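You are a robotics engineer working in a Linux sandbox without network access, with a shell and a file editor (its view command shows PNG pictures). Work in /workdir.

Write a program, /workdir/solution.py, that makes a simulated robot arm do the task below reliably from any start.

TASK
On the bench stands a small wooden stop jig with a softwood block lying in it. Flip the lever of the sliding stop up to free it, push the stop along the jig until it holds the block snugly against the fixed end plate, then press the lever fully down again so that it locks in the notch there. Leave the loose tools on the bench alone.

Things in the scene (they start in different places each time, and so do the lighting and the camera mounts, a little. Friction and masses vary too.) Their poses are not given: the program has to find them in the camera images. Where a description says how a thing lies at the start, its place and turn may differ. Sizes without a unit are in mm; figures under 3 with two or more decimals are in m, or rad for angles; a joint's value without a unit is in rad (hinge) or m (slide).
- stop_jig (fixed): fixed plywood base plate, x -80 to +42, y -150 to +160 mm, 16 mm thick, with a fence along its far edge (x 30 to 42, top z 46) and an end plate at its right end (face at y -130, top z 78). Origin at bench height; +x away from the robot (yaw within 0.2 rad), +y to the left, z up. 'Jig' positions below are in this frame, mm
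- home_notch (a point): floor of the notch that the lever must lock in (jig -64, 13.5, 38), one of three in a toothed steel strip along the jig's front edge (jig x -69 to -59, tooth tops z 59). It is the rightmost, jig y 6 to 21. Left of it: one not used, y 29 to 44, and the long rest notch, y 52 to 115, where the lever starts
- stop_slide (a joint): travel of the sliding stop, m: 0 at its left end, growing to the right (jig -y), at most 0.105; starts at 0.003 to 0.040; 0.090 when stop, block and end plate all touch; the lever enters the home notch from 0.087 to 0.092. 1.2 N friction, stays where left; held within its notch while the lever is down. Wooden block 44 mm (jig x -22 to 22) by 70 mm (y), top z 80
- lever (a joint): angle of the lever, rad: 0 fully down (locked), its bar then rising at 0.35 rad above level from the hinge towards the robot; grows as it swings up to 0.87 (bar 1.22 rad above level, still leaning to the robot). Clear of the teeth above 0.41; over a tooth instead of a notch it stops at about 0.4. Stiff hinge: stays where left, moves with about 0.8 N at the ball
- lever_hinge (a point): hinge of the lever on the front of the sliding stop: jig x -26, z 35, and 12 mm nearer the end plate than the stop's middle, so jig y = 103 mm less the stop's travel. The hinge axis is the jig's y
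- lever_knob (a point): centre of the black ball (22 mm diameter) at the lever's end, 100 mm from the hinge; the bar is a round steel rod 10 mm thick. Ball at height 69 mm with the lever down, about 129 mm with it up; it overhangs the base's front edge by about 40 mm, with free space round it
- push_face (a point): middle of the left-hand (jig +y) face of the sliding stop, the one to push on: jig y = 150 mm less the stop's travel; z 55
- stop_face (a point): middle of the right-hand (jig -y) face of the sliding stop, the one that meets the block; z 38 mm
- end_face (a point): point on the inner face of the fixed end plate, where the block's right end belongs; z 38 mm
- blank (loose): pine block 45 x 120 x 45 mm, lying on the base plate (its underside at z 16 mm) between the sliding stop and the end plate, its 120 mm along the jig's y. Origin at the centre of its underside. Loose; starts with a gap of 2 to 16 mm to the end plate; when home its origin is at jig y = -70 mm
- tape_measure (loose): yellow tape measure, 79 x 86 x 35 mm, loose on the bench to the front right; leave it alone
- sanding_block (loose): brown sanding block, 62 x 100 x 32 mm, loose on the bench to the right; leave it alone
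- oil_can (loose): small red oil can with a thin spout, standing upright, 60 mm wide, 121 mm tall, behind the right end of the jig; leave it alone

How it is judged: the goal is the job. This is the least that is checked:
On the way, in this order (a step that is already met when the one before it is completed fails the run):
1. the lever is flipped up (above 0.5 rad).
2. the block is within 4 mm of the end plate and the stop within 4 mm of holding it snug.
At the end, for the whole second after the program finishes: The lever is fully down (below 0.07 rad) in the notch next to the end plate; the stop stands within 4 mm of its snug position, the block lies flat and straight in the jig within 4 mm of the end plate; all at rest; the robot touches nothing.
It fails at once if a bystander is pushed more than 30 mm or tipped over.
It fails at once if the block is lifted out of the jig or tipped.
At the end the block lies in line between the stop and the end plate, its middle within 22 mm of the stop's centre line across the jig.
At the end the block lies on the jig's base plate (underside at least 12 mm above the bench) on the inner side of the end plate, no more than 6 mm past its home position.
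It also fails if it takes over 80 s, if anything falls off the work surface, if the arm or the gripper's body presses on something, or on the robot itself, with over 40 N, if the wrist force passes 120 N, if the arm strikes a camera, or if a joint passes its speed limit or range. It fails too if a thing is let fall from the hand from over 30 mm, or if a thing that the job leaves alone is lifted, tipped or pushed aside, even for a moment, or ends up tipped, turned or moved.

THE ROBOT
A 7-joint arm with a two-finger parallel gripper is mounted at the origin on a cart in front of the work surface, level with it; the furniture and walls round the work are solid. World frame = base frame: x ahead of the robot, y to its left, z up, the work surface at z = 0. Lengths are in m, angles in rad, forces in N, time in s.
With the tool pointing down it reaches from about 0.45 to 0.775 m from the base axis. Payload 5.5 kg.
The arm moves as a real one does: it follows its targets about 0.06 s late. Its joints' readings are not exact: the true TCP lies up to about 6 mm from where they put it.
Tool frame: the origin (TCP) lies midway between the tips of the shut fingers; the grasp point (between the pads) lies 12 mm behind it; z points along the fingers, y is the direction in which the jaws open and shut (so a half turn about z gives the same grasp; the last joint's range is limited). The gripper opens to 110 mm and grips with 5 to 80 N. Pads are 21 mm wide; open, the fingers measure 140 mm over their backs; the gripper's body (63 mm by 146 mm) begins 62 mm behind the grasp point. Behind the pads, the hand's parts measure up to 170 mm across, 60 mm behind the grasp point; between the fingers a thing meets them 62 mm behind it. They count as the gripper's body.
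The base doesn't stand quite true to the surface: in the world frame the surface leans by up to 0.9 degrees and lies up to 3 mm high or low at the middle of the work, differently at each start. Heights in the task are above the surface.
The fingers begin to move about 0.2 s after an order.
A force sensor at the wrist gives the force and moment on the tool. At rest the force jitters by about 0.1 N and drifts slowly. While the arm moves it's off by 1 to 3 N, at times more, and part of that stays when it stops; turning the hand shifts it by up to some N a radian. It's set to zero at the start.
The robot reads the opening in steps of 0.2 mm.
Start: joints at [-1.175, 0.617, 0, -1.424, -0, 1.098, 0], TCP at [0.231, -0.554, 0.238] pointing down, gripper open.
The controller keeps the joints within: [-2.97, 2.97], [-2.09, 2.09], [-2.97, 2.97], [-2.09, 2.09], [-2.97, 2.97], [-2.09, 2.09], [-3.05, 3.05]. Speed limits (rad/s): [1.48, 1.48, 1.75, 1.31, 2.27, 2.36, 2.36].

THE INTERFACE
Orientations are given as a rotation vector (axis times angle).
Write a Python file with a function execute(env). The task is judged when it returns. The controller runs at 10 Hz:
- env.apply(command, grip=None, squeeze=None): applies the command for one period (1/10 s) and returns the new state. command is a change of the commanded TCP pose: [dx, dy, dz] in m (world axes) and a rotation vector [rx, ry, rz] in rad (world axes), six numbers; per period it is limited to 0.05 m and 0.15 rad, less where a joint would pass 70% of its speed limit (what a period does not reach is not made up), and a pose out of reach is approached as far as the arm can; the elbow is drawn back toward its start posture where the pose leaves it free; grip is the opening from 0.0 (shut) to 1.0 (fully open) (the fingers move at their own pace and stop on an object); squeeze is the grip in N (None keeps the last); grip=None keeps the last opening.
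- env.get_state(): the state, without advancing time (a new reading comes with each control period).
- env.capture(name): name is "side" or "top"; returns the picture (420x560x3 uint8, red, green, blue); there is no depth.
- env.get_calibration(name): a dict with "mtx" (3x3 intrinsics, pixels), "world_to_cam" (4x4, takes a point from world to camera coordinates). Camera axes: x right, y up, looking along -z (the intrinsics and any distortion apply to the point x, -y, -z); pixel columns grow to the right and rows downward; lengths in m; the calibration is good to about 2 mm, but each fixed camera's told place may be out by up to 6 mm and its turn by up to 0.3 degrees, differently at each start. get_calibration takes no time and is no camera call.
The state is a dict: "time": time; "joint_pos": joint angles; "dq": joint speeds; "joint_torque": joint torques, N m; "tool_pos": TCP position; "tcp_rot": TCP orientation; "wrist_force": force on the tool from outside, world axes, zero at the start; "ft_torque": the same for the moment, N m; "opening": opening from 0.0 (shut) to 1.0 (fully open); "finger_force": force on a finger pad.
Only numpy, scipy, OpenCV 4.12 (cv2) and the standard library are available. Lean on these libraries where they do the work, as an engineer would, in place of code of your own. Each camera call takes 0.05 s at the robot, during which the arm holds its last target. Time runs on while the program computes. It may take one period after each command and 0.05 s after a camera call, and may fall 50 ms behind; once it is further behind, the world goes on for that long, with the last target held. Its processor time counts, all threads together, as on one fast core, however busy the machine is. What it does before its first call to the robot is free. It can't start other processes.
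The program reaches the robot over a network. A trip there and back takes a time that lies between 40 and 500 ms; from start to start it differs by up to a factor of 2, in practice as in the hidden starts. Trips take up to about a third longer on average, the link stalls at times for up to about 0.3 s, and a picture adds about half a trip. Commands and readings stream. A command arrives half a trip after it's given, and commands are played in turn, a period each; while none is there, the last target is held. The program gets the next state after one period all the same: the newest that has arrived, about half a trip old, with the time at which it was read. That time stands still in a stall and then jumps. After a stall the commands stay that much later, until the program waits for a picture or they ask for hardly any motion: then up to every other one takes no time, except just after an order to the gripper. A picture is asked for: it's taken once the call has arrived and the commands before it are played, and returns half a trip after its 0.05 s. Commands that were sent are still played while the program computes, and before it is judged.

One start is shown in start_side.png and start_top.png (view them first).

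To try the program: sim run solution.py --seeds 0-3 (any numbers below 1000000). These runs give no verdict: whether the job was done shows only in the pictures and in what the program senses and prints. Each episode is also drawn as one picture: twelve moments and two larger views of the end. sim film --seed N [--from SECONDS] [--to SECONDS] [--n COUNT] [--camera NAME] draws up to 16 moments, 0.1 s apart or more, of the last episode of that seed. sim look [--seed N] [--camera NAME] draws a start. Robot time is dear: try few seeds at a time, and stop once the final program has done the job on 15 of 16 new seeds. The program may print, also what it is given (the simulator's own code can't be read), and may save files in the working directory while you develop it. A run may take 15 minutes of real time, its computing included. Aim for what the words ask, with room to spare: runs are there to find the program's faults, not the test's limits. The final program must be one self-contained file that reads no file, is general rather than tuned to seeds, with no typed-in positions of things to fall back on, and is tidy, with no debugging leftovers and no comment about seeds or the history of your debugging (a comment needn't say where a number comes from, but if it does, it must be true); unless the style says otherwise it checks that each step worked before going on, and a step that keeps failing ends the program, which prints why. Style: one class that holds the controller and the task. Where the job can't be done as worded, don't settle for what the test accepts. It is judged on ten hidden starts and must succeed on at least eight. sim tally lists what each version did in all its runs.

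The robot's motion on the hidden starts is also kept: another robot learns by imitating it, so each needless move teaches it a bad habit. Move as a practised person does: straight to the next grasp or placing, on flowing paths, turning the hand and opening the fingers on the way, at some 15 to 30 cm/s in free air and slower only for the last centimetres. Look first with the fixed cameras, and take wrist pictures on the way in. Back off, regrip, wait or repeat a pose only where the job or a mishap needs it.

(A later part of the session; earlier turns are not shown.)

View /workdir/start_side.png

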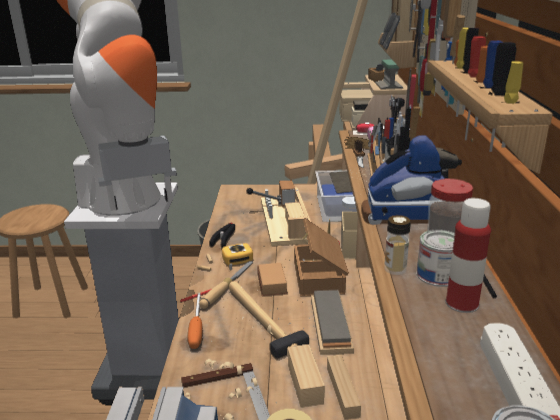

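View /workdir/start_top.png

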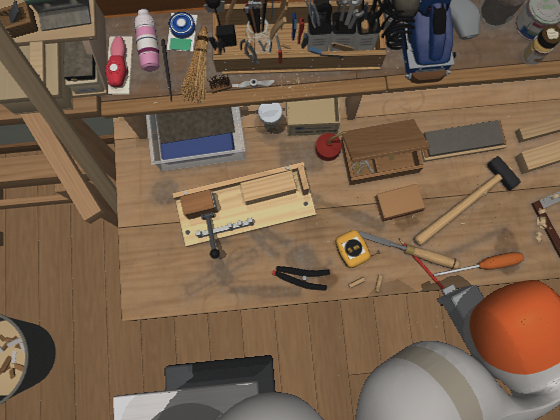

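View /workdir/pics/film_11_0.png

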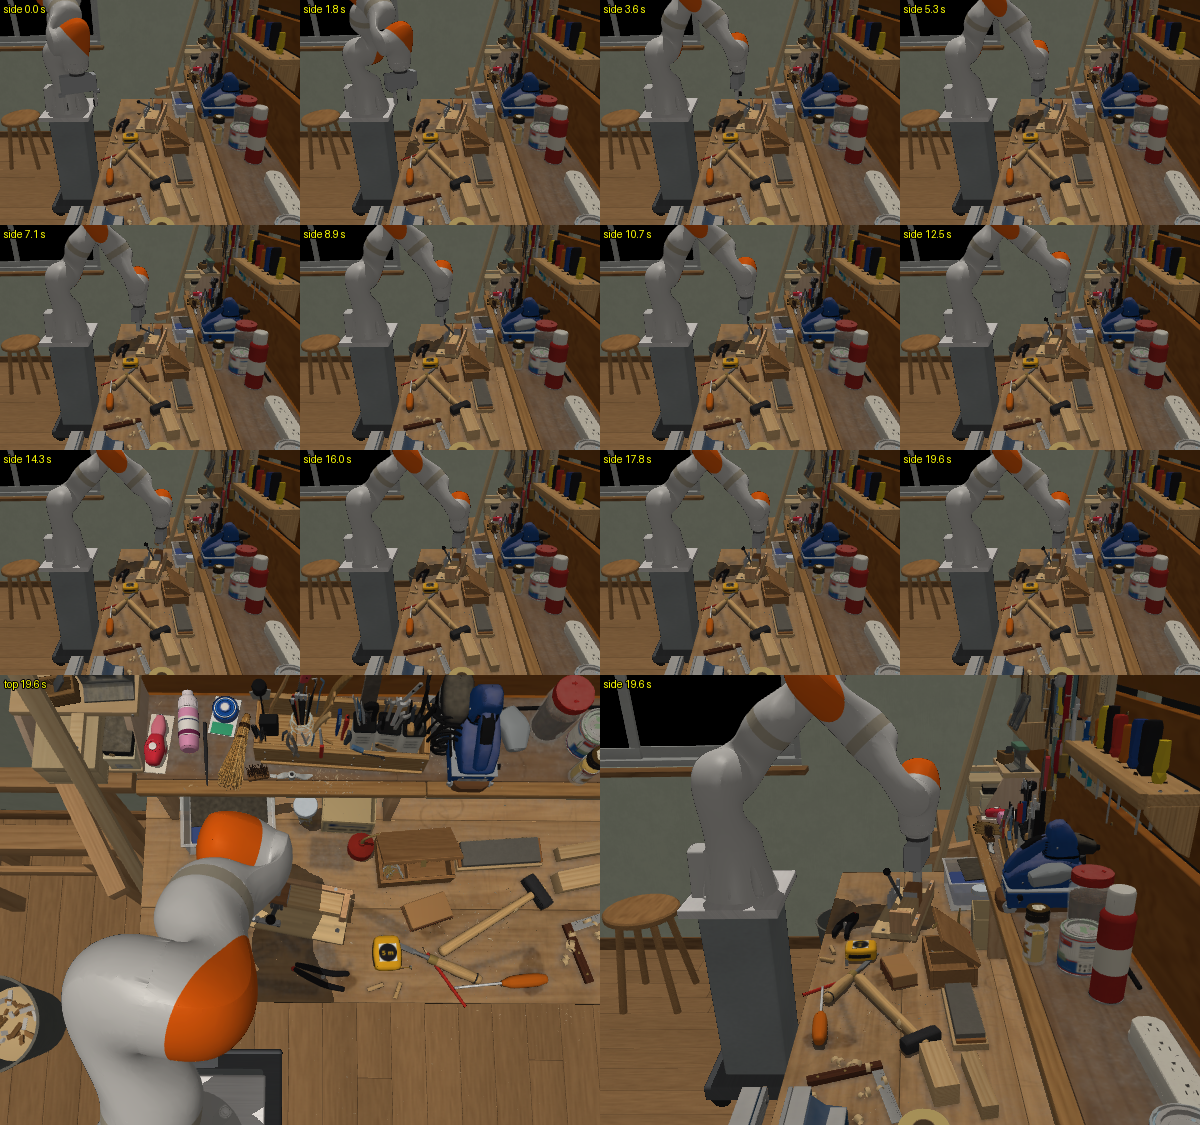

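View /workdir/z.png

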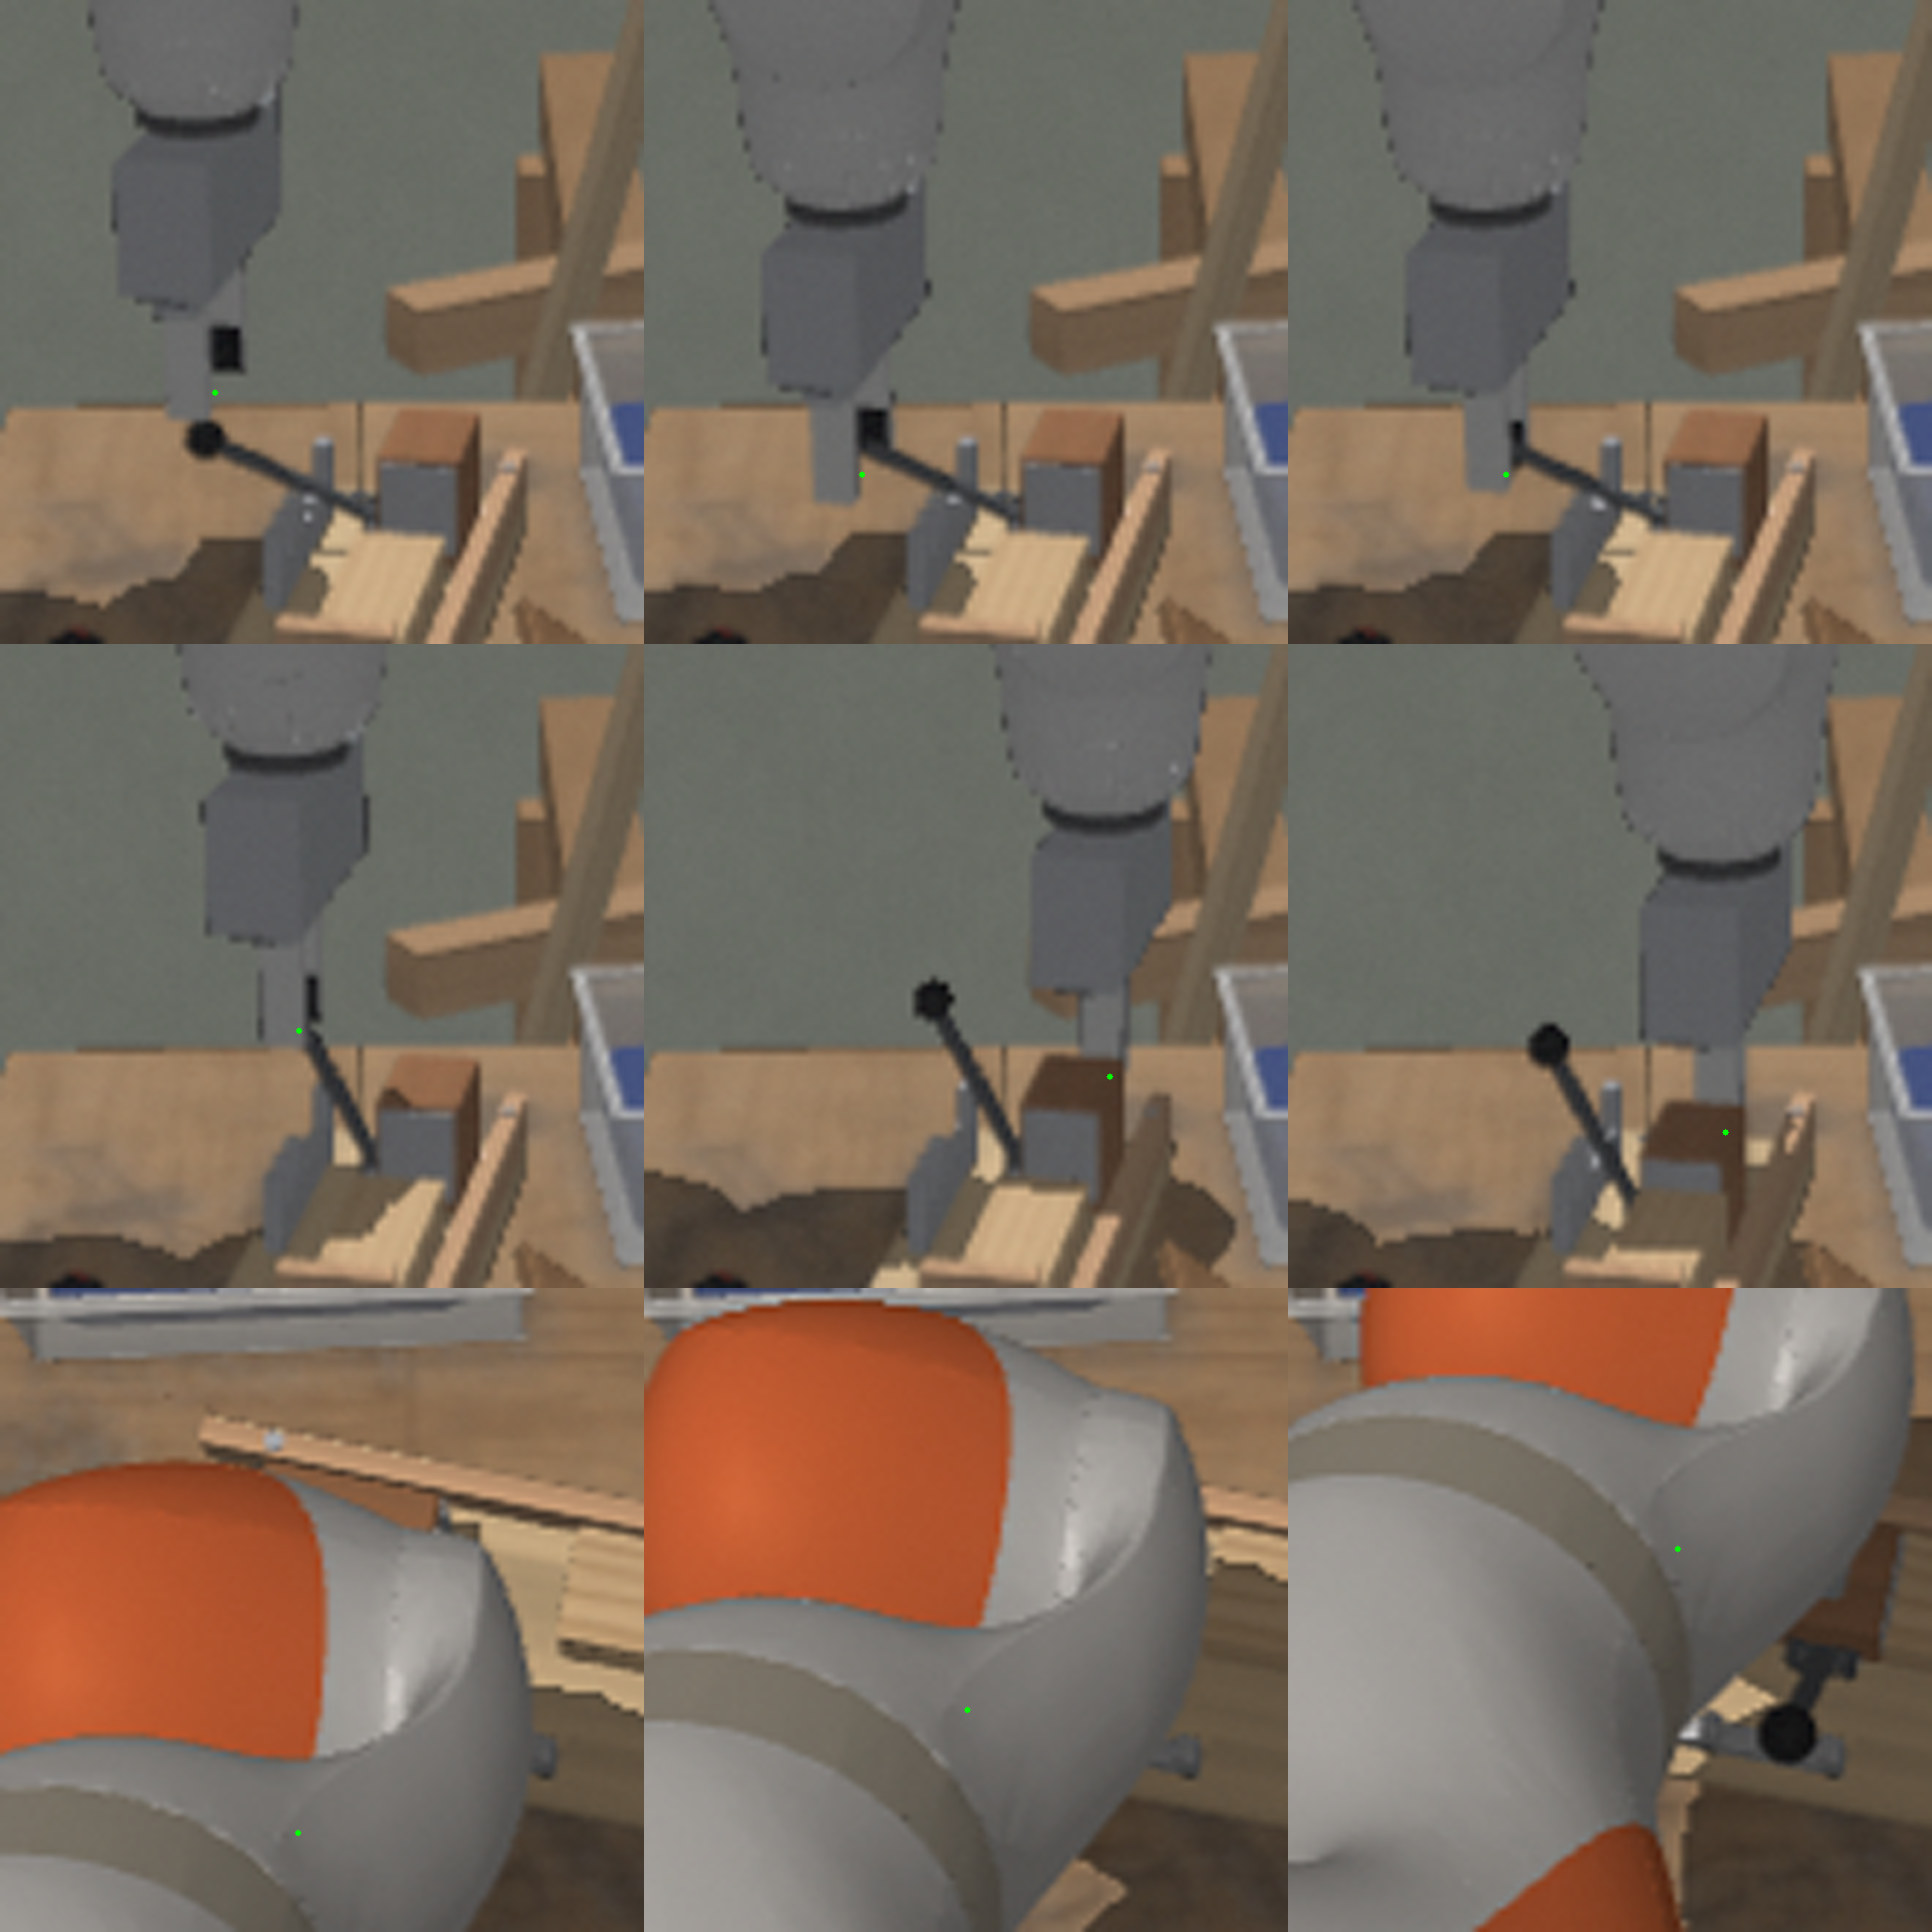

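```bash
cd /workdir; cat > solution.py <<'E'
"""Free the sliding stop of the jig, push it snug against the block and lock it again.

The top camera gives the jig's pose and the stop's travel. One side picture on the
way in shows the lever's ball and a finger pad together, which takes out the errors of
the cameras and the arm. The lever is swung by its ball in a light pinch. The stop is
pushed with the back of a softly held open finger, which gives way once the block is
snug and so tells where the stop, and with it the ball, has come to stand.
"""
from collections import deque
from itertools import product

import cv2
import numpy as np
from scipy.optimize import least_squares
from scipy.spatial.transform import Rotation, Slerp

MM = 1e-3
PERIOD = 0.1
X, Y, Z = np.eye(3)

# The jig, in its own frame (m, rad).
HINGE = np.array([-0.026, 0.103, 0.035])    # at no travel
LEVER_LENGTH = 0.100
LEVER_RISE = 0.35                           # slope of the bar when locked
LEVER_RANGE = 0.87
LEVER_UP = 0.78                             # well over the teeth, short of the end of its range
LEVER_SEAT = -0.04                          # aimed past the notch floor, so that it is pressed home
LEVER_LOCKED = 0.05
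BALL_RADIUS = 0.011
PUSH_FACE = 0.150                           # jig y at no travel
PUSH_HEIGHT = 0.050                         # of the fingertips
STOP_TOP = 0.080
SNUG_TRAVEL = 0.090
TRAVEL_DOUBT = 0.014                        # how far cameras and arm may disagree along the jig

# The hand and the arm (m, N, rad).
STROKE = 0.110
FINGER_THICKNESS = 0.015
PAD_DEPTH = 0.012                           # grasp point behind the TCP
WIDE_GAP = 0.054
WORK_GAP = 0.044
SQUEEZE = 5.0
TOOL_LENGTH = 0.284                         # wrist centre to TCP
WRIST_MIN_RADIUS = 0.44                     # keeps the elbow off its limit
SIGHT_HEIGHT = 0.050                        # of the fingertips over the ball
SIGHT_TURN = 0.5                            # jaws off the line of sight, to show the far pad

# Speeds (m/s).
TRANSIT, NEAR, CAREFUL, SEATING = 0.28, 0.15, 0.10, 0.02

ATTEMPTS = 3
PLYWOOD, STOP_WOOD, STEEL = range(3)


class StepFailed(Exception):
    """A step's check did not pass."""


def box(xs, ys, zs):
    """Corners of a box given by its extents in mm."""
    return np.array(list(product(xs, ys, zs)), float) * MM


def sphere(centre, radius):
    """Points spread over a sphere."""
    lat, lon = np.meshgrid(np.linspace(-1.3, 1.3, 7), np.linspace(0, 2 * np.pi, 12, endpoint=False))
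    unit = np.stack([np.cos(lat) * np.cos(lon), np.cos(lat) * np.sin(lon), np.sin(lat)], -1)
    return centre + radius * unit.reshape(-1, 3)


def knob(travel, angle):
    """Centre of the lever's ball in the jig frame."""
    slope = LEVER_RISE + angle
    return HINGE - travel * Y + LEVER_LENGTH * (np.sin(slope) * Z - np.cos(slope) * X)


def lever_solids(travel, angle):
    """The rod and the ball, each as the points of a convex solid in the jig frame."""
    ball = knob(travel, angle)
    return np.r_[sphere(HINGE - travel * Y, 0.005), sphere(ball, 0.005)], sphere(ball, BALL_RADIUS)


def jig_solids(travel):
    """(material, convex solid) pairs of the locked jig, in drawing order."""
    screws = [(-50, 148, 17, 4.5), (-50, -132, 17, 4.5), (36, 130, 47, 3.5), (36, -110, 47, 3.5)]
    teeth = [(-2, 6), (21, 29), (44, 52), (115, 125)]
    steel = [box((-20, 20), (80, 83), (18, 78)) - travel * Y,
             box((-32, -22), (90, 116), (28, 42)) - travel * Y,
             box((-69, -59), (-2, 125), (16, 38)),
             *(box((-69, -59), ys, (38, 59)) for ys in teeth),
             *(box((x - r, x + r), (y - r, y + r), (z,)) for x, y, z, r in screws),
             *lever_solids(travel, 0.0)]
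    return [(PLYWOOD, box((-80, 42), (-150, 160), (0, 16))),
            (PLYWOOD, box((30, 42), (-150, 160), (16, 46))),
            (STOP_WOOD, box((-22, 22), (83, 150), (18, 80)) - travel * Y),
            *((STEEL, solid) for solid in steel)]


def about_z(angle):
    return Rotation.from_rotvec(angle * Z)


def place(pose, points):
    """Jig-frame points in the world, for a jig pose (x, y, yaw)."""
    return about_z(pose[2]).apply(points) + [pose[0], pose[1], 0.0]


def project(camera, points):
    """Pixel positions of world points."""
    to_camera = camera["world_to_cam"]
    rays = ((points @ to_camera[:3, :3].T + to_camera[:3, 3]) * [1, -1, -1]) @ camera["mtx"].T
    return rays[..., :2] / rays[..., 2:]


def draw(outlines, size, channels=1, fine=4):
    """Anti-aliased image of (value, pixel points) convex shapes, later ones on top."""
    image = np.zeros((size[1] * fine, size[0] * fine, channels), np.float32)
    for value, pixels in outlines:
        corners = np.round(((pixels + 0.5) * fine - 0.5) * 16).astype(np.int32)
        cv2.fillConvexPoly(image, cv2.convexHull(corners), value, cv2.LINE_8, 4)
    return cv2.resize(image, (int(size[0]), int(size[1])), interpolation=cv2.INTER_AREA)


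def warmth(picture):
    """Red against blue: tells steel from wood and hardly changes in shadow."""
    red, _, blue = cv2.split(picture.astype(np.float32))
    return (red - blue) / (red + blue + 10)


def search_jig(image, camera):
    """Rough (x, y, yaw, travel) and its match score, from a plan view of all within reach."""
    cell, height, corner = 0.003, 0.05, np.array([-0.16, -0.06])
    xs, ys = np.arange(0.3, 0.9, cell), np.arange(-0.6, 0.6, cell)
    grid = np.stack(np.meshgrid(xs, ys, [height], indexing="ij"), -1)[:, :, 0]
    plan = cv2.remap(image, project(camera, grid).astype(np.float32), None, cv2.INTER_LINEAR,
                     borderMode=cv2.BORDER_REPLICATE)
    plan = cv2.GaussianBlur(plan, (0, 0), 1)
    tone = {PLYWOOD: 0.0, STOP_WOOD: 0.6, STEEL: -1.0}
    matches = []
    for yaw, travel in product(np.linspace(-0.24, 0.24, 7), (0.007, 0.021, 0.035)):
        outlines = [(tone[material], (about_z(yaw).apply(solid)[:, :2] - corner)[:, ::-1] / cell)
                    for material, solid in jig_solids(travel)]
        template = cv2.GaussianBlur(draw(outlines, (76, 70), fine=1), (0, 0), 1)
        _, score, _, (j, i) = cv2.minMaxLoc(cv2.matchTemplate(plan, template, cv2.TM_CCOEFF_NORMED))
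        matches.append((score, xs[i] - corner[0], ys[j] - corner[1], yaw, travel))
    score, *guess = max(matches)
    return np.array(guess), score


def refine_jig(image, camera, guess):
    """Fit (x, y, yaw, travel) by comparing a drawing of the jig with the image."""
    bounds = project(camera, place(guess, box((-145, 50), (-160, 170), (0, 80))))
    low, high = np.maximum(bounds.min(0), 0).astype(int), bounds.max(0).astype(int)
    crop = image[low[1]:high[1], low[0]:high[0]]
    steps = np.array([0.001, 0.001, 0.006, 0.001])

    def band(values, blur):
        return cv2.GaussianBlur(values, (0, 0), blur) - cv2.blur(values, (15, 15))

    def misfit(fit, blur):
        outlines = [(np.eye(3)[material].tolist(), project(camera, place(fit, solid)) - low)
                    for material, solid in jig_solids(fit[3])]
        layers = band(draw(outlines, crop.shape[::-1], 3), blur).reshape(-1, 3)
        seen = band(crop, blur).ravel()
        return layers @ np.linalg.solve(layers.T @ layers, layers.T @ seen) - seen

    def slopes(fit, blur):
        changes = [misfit(fit + step, blur) - misfit(fit - step, blur) for step in np.diag(steps)]
        return np.stack(changes, 1) / (2 * steps)

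    for blur in (2.0, 0.7):
        guess = least_squares(misfit, guess, slopes, x_scale=steps, max_nfev=4, args=(blur,)).x
    return guess


def match_dark(picture, outlines, radius):
    """Score and pixel shift, up to radius, at which dark shapes best fit the picture.

    The last outline is the one looked for; any others are its surroundings.
    """
    zoom, margin = 4, 3
    low = np.floor(outlines[-1][1].min(0)).astype(int) - margin
    size = np.ceil(outlines[-1][1].max(0)).astype(int) + margin + 1 - low
    template = draw([(darkness, pixels - low) for darkness, pixels in outlines], size)
    window = cv2.getRectSubPix(picture, (size + 2 * radius).tolist(), (low + (size - 1) / 2).tolist())
    window = -np.log(window.mean(2, dtype=np.float32) + 10)
    window, template = (cv2.resize(image, None, fx=zoom, fy=zoom, interpolation=cv2.INTER_CUBIC)
                        for image in (window, template))
    _, score, _, spot = cv2.minMaxLoc(cv2.matchTemplate(window, template, cv2.TM_CCOEFF_NORMED))
    return score, np.array(spot) / zoom - radius


class StopJigTask:
    """Arm controller and task. Way points are TCP positions in the jig frame."""

    def __init__(self, env):
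        self.env = env
        self.state = env.get_state()
        self.top = env.get_calibration("top")
        self.side = env.get_calibration("side")
        self.path = deque(maxlen=4)     # latest path points; their mean is commanded
        self.position = None            # commanded TCP pose
        self.rotation = None
        self.adopt_measured_pose()
        self.pose = None                # the jig's (x, y, yaw) as the top camera saw it
        self.offset = np.zeros(3)       # from there to where the arm's readings put the jig
        self.side_shift = None          # from there to where the side camera shows it, pixels
        self.work_rotation = None
        self.travel = None
        self.angle = 0.0
        self.narrowest = STROKE         # least finger gap since the last pinch

    # ---- The task ----

    def run(self):
        try:
            self.find_jig()
        except StepFailed as failure:
            print(f"Stopped: {failure}.")
            return
        for attempt in range(1, ATTEMPTS + 1):
            try:
                self.take_aim()
                self.flip_lever()
                self.push_stop()
                self.lock_lever()
            except StepFailed as failure:
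                print(f"Attempt {attempt}: {failure}.")
                self.withdraw()
            else:
                print("Done: the stop is snug and the lever is locked.")
                return
        print(f"Stopped: no success in {ATTEMPTS} attempts.")

    def find_jig(self):
        for _ in range(ATTEMPTS):
            image = warmth(self.env.capture("top"))
            guess, score = search_jig(image, self.top)
            if score > 0.55:
                break
        else:
            raise StepFailed("the top camera does not show the jig")
        fit = refine_jig(image, self.top, guess)
        self.pose, self.travel = fit[:3], fit[3]
        # Where the ball is close to the base, the hand leans so that the wrist stays further out.
        radius = np.linalg.norm(self.to_world(knob(self.travel, 0.0))[:2])
        lean = max(0.0, WRIST_MIN_RADIUS - radius) / TOOL_LENGTH
        self.work_rotation = about_z(self.pose[2]) * Rotation.from_rotvec((np.pi + lean) * Y)

    def take_aim(self):
        """Go over the ball and line the hand up with it in one side picture."""
        eye = np.linalg.inv(self.side["world_to_cam"])[:3, 3]
        ball = knob(self.travel, self.angle)
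        sight = self.to_world(ball) - eye
        turn = np.arctan2(-sight[0], sight[1]) - SIGHT_TURN - self.pose[2]
        self.move([(ball + SIGHT_HEIGHT * Z, TRANSIT)], about_z(turn) * self.work_rotation, WIDE_GAP)
        self.settle()
        picture = self.env.capture("side")
        self.adopt_measured_pose()

        if self.side_shift is not None:
            self.angle = self.read_lever(picture)
        ball_score, ball_shift = self.match_lever(picture, self.angle, np.zeros(2), 9)
        pads = [self.position + self.rotation.apply(box((-10.5, 10.5), (0,), (-24, 0)) + y * Y)
                for y in (-WIDE_GAP / 2, WIDE_GAP / 2)]
        far_pad = max(pads, key=lambda pad: np.linalg.norm(pad[0] - eye))
        pad_score, pad_shift = match_dark(picture, [(1.0, project(self.side, far_pad))], 8)
        if min(ball_score, pad_score) < 0.55:
            raise StepFailed("the side camera does not show both the ball and the finger pad")
        if self.side_shift is None:
            self.side_shift = ball_shift
        right, up, back = self.side["world_to_cam"][:3, :3]
        across, down = (ball_shift - pad_shift) * -(sight @ back) / np.diag(self.side["mtx"])[:2]
        self.offset = across * right - down * up

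    def flip_lever(self):
        grasp = self.at_ball(self.angle)
        self.move([(grasp + 0.035 * Z, CAREFUL), (grasp, CAREFUL)], self.work_rotation)
        self.pinch_ball()
        self.swing_lever(LEVER_UP)

    def push_stop(self):
        """Push until the finger gives way, and take the stop's place from where it does."""
        def at_face(travel, height):
            return np.array([0.0, PUSH_FACE - travel + WORK_GAP / 2 + FINGER_THICKNESS, height])

        clear = self.beside_ball()
        behind = self.travel - 0.014
        self.move([(clear, NEAR),
                   (at_face(behind, STOP_TOP + 0.022), NEAR),
                   (at_face(behind, PUSH_HEIGHT), NEAR),
                   (at_face(max(behind, SNUG_TRAVEL - 0.012), PUSH_HEIGHT), CAREFUL)])
        for point in self.sample([(at_face(SNUG_TRAVEL + TRAVEL_DOUBT + 0.014, PUSH_HEIGHT), SEATING)]):
            self.glide(point)
            if self.gap() < WORK_GAP - 0.003:
                break
        self.path.extend([self.position] * self.path.maxlen)
        face = self.to_jig(self.state["tool_pos"])[1] - self.gap() / 2 - FINGER_THICKNESS
        self.travel = PUSH_FACE - face
        if self.gap() >= WORK_GAP - 0.003:
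            raise StepFailed("the stop met no resistance")
        if abs(self.travel - SNUG_TRAVEL) > TRAVEL_DOUBT:
            raise StepFailed(f"the stop stuck at {self.travel / MM:.0f} mm of travel")
        self.offset = self.offset - (self.travel - SNUG_TRAVEL) * about_z(self.pose[2]).apply(Y)
        self.travel = SNUG_TRAVEL
        self.move([(at_face(SNUG_TRAVEL - 0.006, PUSH_HEIGHT + 0.012), CAREFUL),
                   (at_face(SNUG_TRAVEL - 0.006, STOP_TOP + 0.022), NEAR)])

    def lock_lever(self):
        self.move([(self.beside_ball(), NEAR), (self.at_ball(self.angle), CAREFUL)])
        self.pinch_ball()
        self.swing_lever(LEVER_SEAT)
        self.move([(knob(self.travel, 0.0) + SIGHT_HEIGHT * Z, NEAR)])
        self.settle()
        self.angle = self.read_lever(self.env.capture("side"))
        if self.angle > LEVER_LOCKED:
            raise StepFailed(f"the lever stands at {self.angle:.2f} rad instead of in its notch")

    def withdraw(self):
        """After a mishap: let go and rise until the fingers are above the lever at any angle."""
        self.hold(3, WORK_GAP)
        here = self.to_jig(self.position)
        safe_height = knob(0.0, LEVER_RANGE)[2] + 0.03
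        self.move([(here + max(0.0, safe_height - here[2]) * Z, CAREFUL)])
        self.settle()

    # ---- Handling the lever ----

    def at_ball(self, angle):
        """TCP position that has the ball between the pads."""
        along_fingers = (about_z(-self.pose[2]) * self.work_rotation).apply(Z)
        return knob(self.travel, angle) + PAD_DEPTH * along_fingers

    def beside_ball(self):
        """TCP position over the stop from which the open fingers slide on to the raised ball."""
        return self.at_ball(LEVER_UP) + 0.042 * X

    def pinch_ball(self):
        """Finish the approach and close on the ball."""
        self.glide(self.path[-1])
        self.settle(0.0)
        for _ in range(15):
            before = self.state
            self.hold(1)
            steady = self.state["time"] > before["time"] and abs(self.gap() - before["opening"] * STROKE) < MM
            if steady and (self.state["finger_force"] > SQUEEZE / 3 or self.gap() < BALL_RADIUS):
                break
        if abs(self.gap() - 2 * BALL_RADIUS) > 0.005:
            raise StepFailed(f"the fingers closed to {self.gap() / MM:.0f} mm, not on the ball")
        self.narrowest = self.gap()

    def swing_lever(self, goal):
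        """Carry the ball along its arc, then let go."""
        count = 3 + int(abs(goal - self.angle) * LEVER_LENGTH / (CAREFUL * PERIOD))
        for share in (1 - np.cos(np.linspace(0, np.pi, count + 1)[1:])) / 2:
            self.command(self.to_world(self.at_ball(self.angle + share * (goal - self.angle))))
        self.path.extend([self.position] * self.path.maxlen)
        self.hold(3, WORK_GAP)
        if self.narrowest < 1.5 * BALL_RADIUS:
            raise StepFailed("the ball slipped out of the fingers")
        self.angle = max(goal, 0.0)

    def match_lever(self, picture, angle, shift, radius):
        rod, ball = (project(self.side, place(self.pose, solid)) + shift
                     for solid in lever_solids(self.travel, angle))
        return match_dark(picture, [(0.6, rod), (1.0, ball)], radius)

    def read_lever(self, picture):
        """The lever's angle in a side picture."""
        angles = np.linspace(0.0, LEVER_RANGE, 30)
        matches = [self.match_lever(picture, angle, self.side_shift, 2) for angle in angles]
        ratings = [score - 0.05 * np.linalg.norm(shift) for score, shift in matches]
        if max(ratings) < 0.5:
            raise StepFailed("the side camera does not show the lever where it should be")
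        return angles[np.argmax(ratings)]

    # ---- Moving the arm ----

    def to_world(self, point):
        return place(self.pose, point) + self.offset

    def to_jig(self, point):
        return about_z(-self.pose[2]).apply(point - self.to_world(np.zeros(3)))

    def gap(self):
        return self.state["opening"] * STROKE

    def adopt_measured_pose(self):
        """With the arm at rest, take its pose as the commanded one."""
        self.state = self.env.get_state()
        self.position = np.array(self.state["tool_pos"])
        self.rotation = Rotation.from_rotvec(self.state["tcp_rot"])
        self.path.extend([self.position] * self.path.maxlen)

    def command(self, position, rotation=None, gap=None):
        """One control period towards a world pose."""
        rotation = self.rotation if rotation is None else rotation
        change = np.r_[position - self.position, (rotation * self.rotation.inv()).as_rotvec()]
        self.state = self.env.apply(change, None if gap is None else gap / STROKE, SQUEEZE)
        self.position, self.rotation = position, rotation
        self.narrowest = min(self.narrowest, self.gap())

    def glide(self, point, rotation=None, gap=None):
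        """One period along a path; the running mean rounds corners and ramps the speed."""
        self.path.append(point)
        self.command(np.mean(self.path, axis=0), rotation, gap)

    def sample(self, way):
        """World points, one per period, through (way point, speed) pairs."""
        points = np.array([self.path[-1]] + [self.to_world(point) for point, _ in way])
        lengths = np.linalg.norm(np.diff(points, axis=0), axis=1)
        times = np.r_[0.0, np.cumsum(lengths / [speed for _, speed in way])]
        ticks = np.linspace(0.0, times[-1], 2 + int(times[-1] / PERIOD))[1:]
        return np.stack([np.interp(ticks, times, axis) for axis in points.T], 1)

    def move(self, way, rotation=None, gap=None):
        """Pass through way points, turning the hand meanwhile; the next move flows on from it."""
        points = self.sample(way)
        rotation = self.rotation if rotation is None else rotation
        turning = Slerp([0, 1], Rotation.concatenate([self.rotation, rotation]))
        count = max(len(points), int(np.ceil((rotation * self.rotation.inv()).magnitude() / 0.08)))
        for i in range(count):
            share = (1 - np.cos(np.pi * (i + 1) / count)) / 2
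            self.glide(points[min(i, len(points) - 1)], turning(share), gap)

    def settle(self, gap=None):
        """Come to rest at the end of the path."""
        while not np.allclose(self.position, self.path[-1], atol=1e-6):
            self.glide(self.path[-1], gap=gap)
        self.hold(1, gap)

    def hold(self, periods, gap=None):
        for _ in range(periods):
            self.command(self.position, gap=gap)


def execute(env):
    StopJigTask(env).run()
E
cat > mkdbg.sh <<'E'
cp solution.py dbg.py; cat >> dbg.py <<'F'

import pickle, os, time as _t
class _Env:
    def __init__(s,e): s.e=e; s.log=[]; s.pics=[]
    def __getattr__(s,n): return getattr(s.e,n)
    def apply(s,c,g=None,q=None):
        st=s.e.apply(c,g,q); s.log.append((s.T.position+c[:3],g,st,s.T.offset.copy(),s.ph)); return st
    def capture(s,n):
        p=s.e.capture(n); s.pics.append((n,p,s.e.get_state(),s.T.position.copy())); return p
_md=match_dark
def match_dark(p,o,r):
    x=_md(p,o,r)
    if r>2: print(' match',round(x[0],2),x[1],end='')
    return x
def execute(env):
    e=_Env(env); T=StopJigTask(e); e.T=T
    def wrap(n):
        f=getattr(T,n)
        def g(*a):
            e.ph=n; r=f(*a)
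            if n=='find_jig': print('jig',T.pose.round(4),round(T.travel,4),end='')
            if n in('take_aim','push_stop'): print(' off',(about_z(-T.pose[2]).apply(T.offset)*1e3).round(1),end='')
            if n=='read_lever': print(' lever',r, T.match_lever(a[0],r,T.side_shift,2))
            return r
        setattr(T,n,g)
    for n in 'find_jig take_aim flip_lever push_stop lock_lever withdraw read_lever'.split(): wrap(n)
    if '_fault' in globals(): _fault(T,e)
    T.run()
    pickle.dump(dict(log=e.log,pics=e.pics,pose=T.pose,top=T.top,side=T.side),open('/workdir/data/r_%d.pkl'%abs(T.top['world_to_cam'][0][3]*1e6),'wb'))
    print('id',int(abs(T.top['world_to_cam'][0][3]*1e6)))
F
E
cat > log.py <<'E'
import sys,pickle,numpy as np
from solution import *
np.set_printoptions(suppress=True)
d=pickle.load(open('data/r_%s.pkl'%sys.argv[1],'rb')); Ri=about_z(-d['pose'][2]); o=np.r_[d['pose'][:2],0]
for p,g,s,off,ph in d['log'][int(sys.argv[2]) if len(sys.argv)>2 else 0:]:
    print(ph[:4],'%.2f'%s['time'],(Ri.apply(p-o-off)*1e3).round(1),(Ri.apply(s['tool_pos']-o-off)*1e3).round(1),Ri.apply(s['wrist_force']).round(1),g and round(g*110),round(s['opening']*110,1),round(s['finger_force'],1))
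for n,p,s,c in d['pics']: print(n,s['time'],((s['tool_pos']-c)*1e3).round(2))
E
python3 - <<'E'
import pickle,glob,time
from solution import *
for f in sorted(glob.glob('data/p*.pkl')):
    d=pickle.load(open(f,'rb'));t=time.process_time();im=warmth(d['top']);g,s=search_jig(im,d['top_cal']);v=refine_jig(im,d['top_cal'],g);t=time.process_time()-t
    o=[(a,project(d['side_cal'],place(v,b))) for a,b in zip((.6,1.),lever_solids(v[3],0))]
    print(round(s,2),v.round(4),round(t,2),match_dark(d['side'],o,9))
E
```

```text
0.88 [ 0.5756 -0.1389  0.1707  0.0247] 1.61 (0.9533092379570007, array([2.75, 2.  ]))
0.85 [ 0.5502 -0.1998 -0.2057  0.0243] 1.77 (0.9426800012588501, array([-2. , -2.5]))
0.86 [ 0.5322 -0.1638 -0.1724  0.014 ] 1.62 (0.9308539032936096, array([-1.5 , -2.25]))
0.88 [ 0.5518 -0.1546  0.1256  0.0357] 1.29 (0.9377956390380859, array([1.75, 2.5 ]))
0.81 [ 0.5827 -0.188  -0.1797  0.0363] 1.63 (0.9723185896873474, array([ 0.5 , -1.25]))
0.82 [ 0.5665 -0.2254 -0.0981  0.0065] 1.43 (0.9483072757720947, array([-1.  , -2.75]))
0.82 [ 0.569  -0.1612 -0.0048  0.0089] 1.0 (0.946048378944397, array([ 2.  , -2.25]))
0.8 [ 0.5314 -0.2069 -0.1856  0.0276] 1.5 (0.9451503753662109, array([-2.25, -1.25]))
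0.85 [ 0.5822 -0.1907 -0.0473  0.0055] 1.2 (0.9290005564689636, array([-4.5 , -1.25]))
0.85 [ 0.557  -0.2339 -0.0913  0.0265] 1.16 (0.9840828776359558, array([1., 1.]))
```

```bash
cd /workdir; cat > tv.py <<'E'
import pickle,glob,time,cProfile,pstats
from solution import *
cv2.setNumThreads(1)
pr=cProfile.Profile();pr.enable()
for f in sorted(glob.glob('data/p*.pkl')):
    d=pickle.load(open(f,'rb'));t=time.process_time();im=warmth(d['top']);g,s=search_jig(im,d['top_cal']);t1=time.process_time();v=refine_jig(im,d['top_cal'],g);t2=time.process_time()
    print(round(s,2),v.round(4),round(t1-t,2),round(t2-t1,2))
pr.disable();pstats.Stats(pr).sort_stats('tottime').print_stats(8)
E
OMP_NUM_THREADS=1 python3 tv.py; sh mkdbg.sh; sim run dbg.py --seeds 0
```

```text
0.88 [ 0.5756 -0.1389  0.1707  0.0247] 0.16 0.53
0.85 [ 0.5502 -0.1998 -0.2057  0.0243] 0.16 0.52
0.86 [ 0.5322 -0.1638 -0.1724  0.014 ] 0.15 0.46
0.88 [ 0.5518 -0.1546  0.1256  0.0357] 0.15 0.34
0.81 [ 0.5827 -0.188  -0.1797  0.0363] 0.09 0.35
0.82 [ 0.5665 -0.2254 -0.0981  0.0065] 0.12 0.31
0.82 [ 0.569  -0.1612 -0.0048  0.0089] 0.09 0.16
0.8 [ 0.5314 -0.2069 -0.1856  0.0276] 0.08 0.35
0.85 [ 0.5822 -0.1907 -0.0473  0.0055] 0.1 0.27
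0.85 [ 0.557  -0.2339 -0.0913  0.0265] 0.09 0.21
         471425 function calls (471327 primitive calls) in 4.717 seconds

   Ordered by: internal time
   List reduced from 330 to 8 due to restriction <8>

   ncalls  tottime  percall  cumtime  percall filename:lineno(function)
      210    0.463    0.002    0.463    0.002 {matchTemplate}
      802    0.384    0.000    0.384    0.000 {resize}
     9492    0.341    0.000    0.341    0.000 /workdir/solution.py:108(project)
      592    0.280    0.000    3.297    0.006 /workdir/solution.py:160(misfit)
     9482    0.267    0.000    0.462    0.000 /workdir/solution.py:103(place)
     1404    0.258    0.000    0.258    0.000 {GaussianBlur}
    12842    0.254    0.000    0.254    0.000 /workdir/solution.py:99(about_z)
    12832    0.244    0.000    0.244    0.000 {fillConvexPoly}


seed 0: ran (15.62 s, 0.12 s of it while the program computed)
  peaks (forces smoothed over 0.04 s; joint_speed as a share of its limit): {'wrist_N': 14.25, 'joint_speed': 0.46}
  printed:
    jig [ 0.5502 -0.1998 -0.2057] 0.0243 match 0.95 [-1.75 -2.5 ] match 0.97 [-0.75 -0.5 ] off [-3.5  1.8  5.7] off [-3.5  3.1  5.7] lever 0.0 (0.9613913893699646, array([-0.25,  1.  ]))
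    Done: the stop is snug and the lever is locked.
    id 235838
seed 0 drawn, picture: /workdir/pics/film_12_0.png
1 run
```

```bash
cd /workdir; python3 log.py 235838 24
```

View /workdir/pics/film_12_0.png

```text
flip 3.30 [-117.6   77.6  106.6] [-116.5   76.9  113.6] [-0.8 -0.2 -0.2] None 54.0 0.0
flip 3.38 [-118.5   78.    99.6] [-116.5   76.9  113.6] [-0.9 -0.3 -0.3] None 54.0 0.0
flip 3.50 [-119.3   78.4   90.3] [-116.7   77.   112. ] [-1.1  0.1 -0. ] None 54.0 0.0
flip 3.63 [-119.8   78.7   80.9] [-117.6   77.5  106.2] [-1.8 -0.9 -0.6] None 54.0 0.0
flip 3.68 [-119.9   78.7   71.4] [-118.    77.7  102.9] [-1.1 -0.5  0.3] None 54.0 0.0
flip 3.83 [-119.9   78.7   64.4] [-119.2   78.3   90.7] [-0.8 -0.6  0.6] None 54.0 0.0
flip 3.92 [-119.9   78.7   59.6] [-119.7   78.6   82.1] [-2.1 -0.2 -0.5] 0.0 54.0 0.0
flip 4.00 [-119.9   78.7   57.3] [-119.9   78.7   75. ] [-2.4 -0.1 -0.1] 0.0 54.0 0.0
flip 4.14 [-119.9   78.7   57.3] [-120.    78.7   64.3] [-1.2 -1.5 -1.4] 0.0 54.0 0.0
flip 4.22 [-119.9   78.7   57.3] [-120.    78.7   60.6] [-0.7 -0.8 -0.5] None 54.0 0.0
flip 4.33 [-119.9   78.7   57.3] [-120.    78.7   57.6] [-1.6 -0.6 -1.5] None 47.2 0.0
flip 4.43 [-119.9   78.7   57.3] [-120.    78.7   57.2] [-1.8 -0.7 -0.6] None 21.4 5.0
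flip 4.55 [-119.9   78.7   57.3] [-120.    78.7   57.3] [-1.6 -0.2 -1.2] None 21.4 5.0
flip 4.62 [-119.3   78.7   59.1] [-120.    78.7   57.3] [-1.7 -0.4 -1.4] None 21.4 5.0
flip 4.72 [-117.1   78.7   64.2] [-120.    78.7   57.3] [-1.5 -0.2 -1.5] None 21.4 5.0
flip 4.83 [-113.2   78.7   71.9] [-120.    78.7   57.3] [-1.6 -0.4 -1.6] None 21.4 5.0
flip 4.91 [-107.4   78.7   81.1] [-119.7   78.7   58.1] [-0.9 -0.6 -1.9] None 21.4 5.0
flip 5.05 [-99.8  78.7  90.4] [-117.3   78.7   63.6] [ 0.7 -0.9 -4.5] None 21.4 5.0
flip 5.14 [-91.2  78.7  98.8] [-113.9   78.8   70.2] [ 0.8 -1.2 -6.4] None 21.4 5.0
flip 5.22 [-82.6  78.7 105.4] [-109.4   78.7   77.6] [ 4.  -0.9 -5. ] None 21.4 5.0
flip 5.35 [-75.3  78.7 110. ] [-100.5   78.8   89.2] [ 3.2  0.7 -5.2] None 21.4 5.0
flip 5.44 [-70.4  78.7 112.6] [-92.8  78.8  97. ] [ 2.5  0.5 -6.2] None 21.4 5.0
flip 5.53 [-68.7  78.7 113.4] [-84.9  78.8 103.5] [ 2.4  0.5 -6.7] None 21.4 5.0
flip 5.64 [-68.7  78.7 113.4] [-76.7  78.8 109. ] [ 1.5  0.6 -7. ] 44 21.4 5.0
flip 5.71 [-68.7  78.7 113.4] [-72.9  78.8 111.1] [ 1.8 -0.  -6.8] 44 21.4 5.0
flip 5.84 [-68.7  78.7 113.4] [-69.   78.8 113.2] [ 1.7  0.6 -7.6] 44 21.4 5.0
push 5.94 [-64.9  78.7 113.4] [-68.6  78.8 113.3] [ 1.4  0.9 -8.2] None 21.4 5.0
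push 6.03 [-57.5  78.7 113.4] [-68.7  78.8 113.3] [-0.8 -0.5 -0. ] None 24.3 0.0
push 6.14 [-46.8  79.4 113.4] [-68.6  78.7 113.4] [-3.1 -0.3 -0.1] None 41.6 0.0
push 6.25 [-35.2  83.6 112.9] [-65.4  78.7 113.4] [-3.4 -0.9  0.1] None 43.7 0.0
push 6.33 [-26.3  91.4 112. ] [-59.7  78.7 113.5] [-2.5 -1.1  0.6] None 43.9 0.0
push 6.39 [-20.1 102.7 110.6] [-54.4  78.9 113.4] [-2.  -1.  -0.2] None 43.9 0.0
push 6.54 [-16.3 117.  109. ] [-37.6  82.6 113. ] [-1.  -2.7  0.1] None 44.1 0.0
push 6.64 [-12.4 131.3 107.3] [-28.1  89.6 112.2] [ 0.  -1.9  0.2] None 44.1 0.0
push 6.73 [ -8.5 145.6 105.6] [-21.8  99.2 111. ] [-1.1 -1.5  0.3] None 44.1 0.0
push 6.82 [ -4.9 158.7 102.9] [-17.9 110.3 109.7] [-0.8 -1.3 -0.4] None 44.1 0.0
push 6.92 [ -2.3 168.3  96.9] [-13.8 125.8 107.9] [-2.4 -0.5  0.9] None 44.1 0.0
push 7.00 [ -0.7 174.3  87.6] [-10.9 136.6 106.7] [-1.4 -0.5  0.2] None 44.1 0.0
push 7.13 [  0.  176.7  75. ] [ -5.9 154.9 103.7] [-2.1 -0.2  1.4] None 44.1 0.0
push 7.23 [  0.  174.7  63.1] [ -3.  165.6  98.8] [-1.6  0.7  0.1] None 44.1 0.0
push 7.34 [  0.  170.2  55. ] [ -0.9 173.1  89.5] [-0.1  0.   1.3] None 44.1 0.0
push 7.44 [  0.  163.2  50.7] [ -0.  176.3  77.7] [-1.7  1.5 -0.7] None 44.1 0.0
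push 7.53 [  0.  153.7  50. ] [  0.  175.4  66.6] [-0.9  0.4 -0.5] None 44.1 0.0
push 7.64 [  0.  143.7  50. ] [ -0.1 171.1  56.7] [-1.1  0.  -1.6] None 44.1 0.0
push 7.74 [  0.  133.8  50. ] [ -0.1 164.6  51.5] [-1.7  0.8  0.1] None 43.9 1.3
push 7.84 [  0.  123.9  50. ] [ -0.  155.8  50.1] [-0.8  1.7  1.7] None 43.9 0.9
push 7.93 [  0. 116.  50.] [  0.1 146.8  50. ] [-0.2  2.6  0.1] None 43.9 0.9
push 8.03 [  0.  110.1  50. ] [  0.1 137.6  50. ] [ 0.1  1.5 -1.6] None 43.9 0.9
push 8.15 [  0.  106.1  50. ] [  0.2 125.3  50. ] [-0.7 -0.4 -0.7] None 43.9 0.8
push 8.23 [  0.  104.2  50. ] [  0.1 118.3  50. ] [-0.2  1.  -0. ] None 43.9 0.8
push 8.31 [  0.  102.3  50. ] [  0.1 113.2  50. ] [-0.3  0.8 -0.6] None 43.9 1.2
push 8.44 [  0.  100.4  50. ] [  0.1 107.   50. ] [-0.5  0.2 -0.6] None 43.9 0.8
push 8.53 [ 0.  98.5 50. ] [  0.1 104.9  50. ] [-0.1  1.2 -0.9] None 43.9 0.7
push 8.62 [ 0.  96.6 50. ] [  0.1 103.1  50. ] [ 0.1  0.4 -1. ] None 43.9 0.8
push 8.74 [ 0.  94.7 50. ] [  0.1 100.9  50. ] [ 0.3  1.  -0.6] None 43.9 0.8
push 8.85 [ 0.  92.8 50. ] [ 0.1 98.8 50. ] [-0.4  1.2 -1. ] None 43.9 0.8
push 8.95 [ 0.  90.9 50. ] [ 0.1 97.5 50. ] [-0.9  9.3 -0.4] None 42.4 5.0
push 9.03 [ 0. 89. 50.] [ 0.1 96.2 50.1] [-0.4  9.1  0.1] None 39.8 5.0
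push 9.13 [-0.  89.5 51.4] [ 0.1 92.8 50. ] [-0.4  9.3  0.2] None 35.6 5.0
push 9.23 [ 0.  93.1 54.3] [ 0.1 90.9 50. ] [-0.7  9.4  0.1] None 31.9 5.0
push 9.34 [-0.  97.  60.3] [ 0.1 88.9 50.1] [ 0.1  8.7 -0.6] None 27.8 5.0
push 9.44 [  0.  100.8  69.9] [-0.1 89.8 50.9] [ 0.1  9.  -9.3] None 29.5 4.9
push 9.54 [ -0.  102.8  81.5] [-0.3 93.1 53.4] [ -0.1   9.3 -11.4] None 36.1 4.9
lock 9.63 [-1.  99.6 92.1] [-0.3 96.4 58.2] [-0.3  0.  -1. ] None 42.2 0.3
lock 9.74 [-3.  92.8 99.8] [-0.1 99.9 67.8] [-1.2 -0.3 -0.8] None 43.9 0.0
lock 9.84 [ -6.1  82.6 104.6] [ -0.  102.3  79. ] [-1.   1.2  0.8] None 43.9 0.0
lock 9.93 [-10.1  68.9 106.3] [ -0.7 100.7  89. ] [-2.2  0.1 -0.3] None 44.1 0.0
lock 10.00 [-14.1  55.3 108.1] [-1.6 97.2 95. ] [-1.4  0.8 -0.2] None 44.1 0.0
lock 10.07 [-18.2  41.7 109.8] [ -3.3  91.5 100.4] [-1.1  1.6  0.7] None 44.1 0.0
lock 10.24 [-22.8  29.4 111.4] [ -9.1  71.8 106.1] [-3.   0.4  0.6] None 44.1 0.0
lock 10.32 [-28.7  20.5 112.5] [-12.6  60.4 107.4] [-0.7 -0.6 -0.1] None 44.1 0.0
lock 10.43 [-36.1  15.1 113.2] [-17.   45.6 109.3] [-0.8 -0.2  0. ] None 44.1 0.0
lock 10.53 [-44.8  13.  113.4] [-21.4  32.9 110.9] [-0.5 -1.1  0.6] None 44.1 0.0
lock 10.65 [-54.3  13.  113.4] [-28.   21.5 112.3] [-0.  -2.6  0.8] None 44.1 0.0
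lock 10.75 [-61.5  13.  113.4] [-35.2  15.6 113.1] [-0.9 -3.   0.8] None 44.1 0.0
lock 10.85 [-66.3  13.  113.4] [-43.7  13.2 113.4] [-1.3 -2.2 -0.5] 0.0 44.1 0.0
lock 10.93 [-68.7  13.  113.4] [-50.7  12.8 113.4] [-0.7 -1.4 -0.7] 0.0 44.1 0.0
lock 11.04 [-68.7  13.  113.4] [-60.   12.9 113.5] [-1.9 -0.9  0.3] 0.0 44.1 0.0
lock 11.14 [-68.7  13.  113.4] [-65.3  13.  113.5] [-3.1 -0.9  0.2] None 44.1 0.0
lock 11.24 [-68.7  13.  113.4] [-68.2  13.  113.5] [-2.5 -0.4 -0.3] None 39.4 0.0
lock 11.31 [-68.7  13.  113.4] [-68.7  12.9 113.5] [-2.1  1.8  2.1] None 21.6 4.3
lock 11.45 [-68.7  13.  113.4] [-68.7  12.9 113.5] [-2.7 -1.1  1.8] None 21.4 5.0
lock 11.52 [-70.2  13.  112.7] [-68.7  12.9 113.5] [-2.6 -1.2  2. ] None 21.4 5.0
lock 11.60 [-74.5  13.  110.5] [-68.7  12.9 113.5] [-2.7 -1.2  1.9] None 21.4 5.0
lock 11.73 [-81.   13.  106.5] [-68.7  12.9 113.5] [-2.3 -1.1  1.9] None 21.4 5.0
lock 11.81 [-88.9  13.  100.7] [-69.3  12.9 113.2] [-2.1 -1.3  3.2] None 21.4 5.0
lock 11.93 [-97.2  13.   93.2] [-72.8  12.9 111.4] [-2.9 -2.2  7. ] None 21.4 5.0
lock 12.03 [-104.9   13.    84.4] [-79.   12.8 107.8] [-3.8 -2.7  5.8] None 21.4 5.0
lock 12.14 [-111.3   13.    75.2] [-87.3  12.9 102. ] [-3.6 -2.   5.7] None 21.4 5.0
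lock 12.23 [-116.    13.    66.6] [-94.9  12.8  95.5] [-5.  -1.6  5.7] None 21.4 5.0
lock 12.31 [-119.    13.    59.6] [-100.9   12.9   89.2] [-5.7 -1.9  5.6] None 21.4 5.0
lock 12.44 [-120.7   13.    55.1] [-110.2   12.9   77.2] [-6.7 -1.3  4.1] None 21.4 5.0
lock 12.54 [-121.2   13.    53.5] [-115.4   12.9   68.4] [-6.2 -1.1  2.9] None 21.4 5.0
lock 12.61 [-121.2   13.    53.5] [-117.8   12.9   63.3] [-7.  -1.   3.2] 44 21.4 5.0
lock 12.74 [-121.2   13.    53.5] [-120.8   12.9   55.9] [-6.5 -2.1  1.8] 44 21.4 5.0
lock 12.83 [-121.2   13.    53.5] [-121.5   12.9   53.9] [-5.2 -1.5  7.9] 44 21.4 5.0
lock 12.94 [-121.2   13.    56.8] [-121.4   12.9   53.5] [-5.3 -1.1  9. ] None 21.4 5.0
lock 13.03 [-121.    13.    63.4] [-121.4   12.9   53.6] [-0.3 -1.1 -0.2] None 22.9 0.0
lock 13.13 [-120.8   13.    73.2] [-121.2   13.    53.5] [-1.  -0.5 -0.1] None 41.2 0.0
lock 13.24 [-120.6   13.    86.4] [-121.2   13.    56.1] [-1.2 -0.6 -1.7] None 43.7 0.0
lock 13.34 [-120.3   13.    99.6] [-121.1   13.    62. ] [-1.  -0.7 -1.2] None 43.9 0.0
lock 13.43 [-120.1   13.   109.4] [-121.    13.    69.4] [-1.3  0.3  0.4] None 43.9 0.0
lock 13.51 [-120.   13.  116.] [-120.8   13.    79.2] [-1.7  0.2 -0.6] None 44.1 0.0
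lock 13.63 [-119.9   13.   119.3] [-120.4   12.9   95.7] [-2.1 -0.7 -0.4] None 44.1 0.0
lock 13.74 [-119.9   13.   119.3] [-120.1   12.9  107.4] [-2.  -0.4  1.5] None 44.1 0.0
top 0.2667 [ 0.    0.01 -0.01]
side 3.1333 [ 0.    0.05 -0.  ]
side 14.2 [-0.01 -0.06  0.  ]
```

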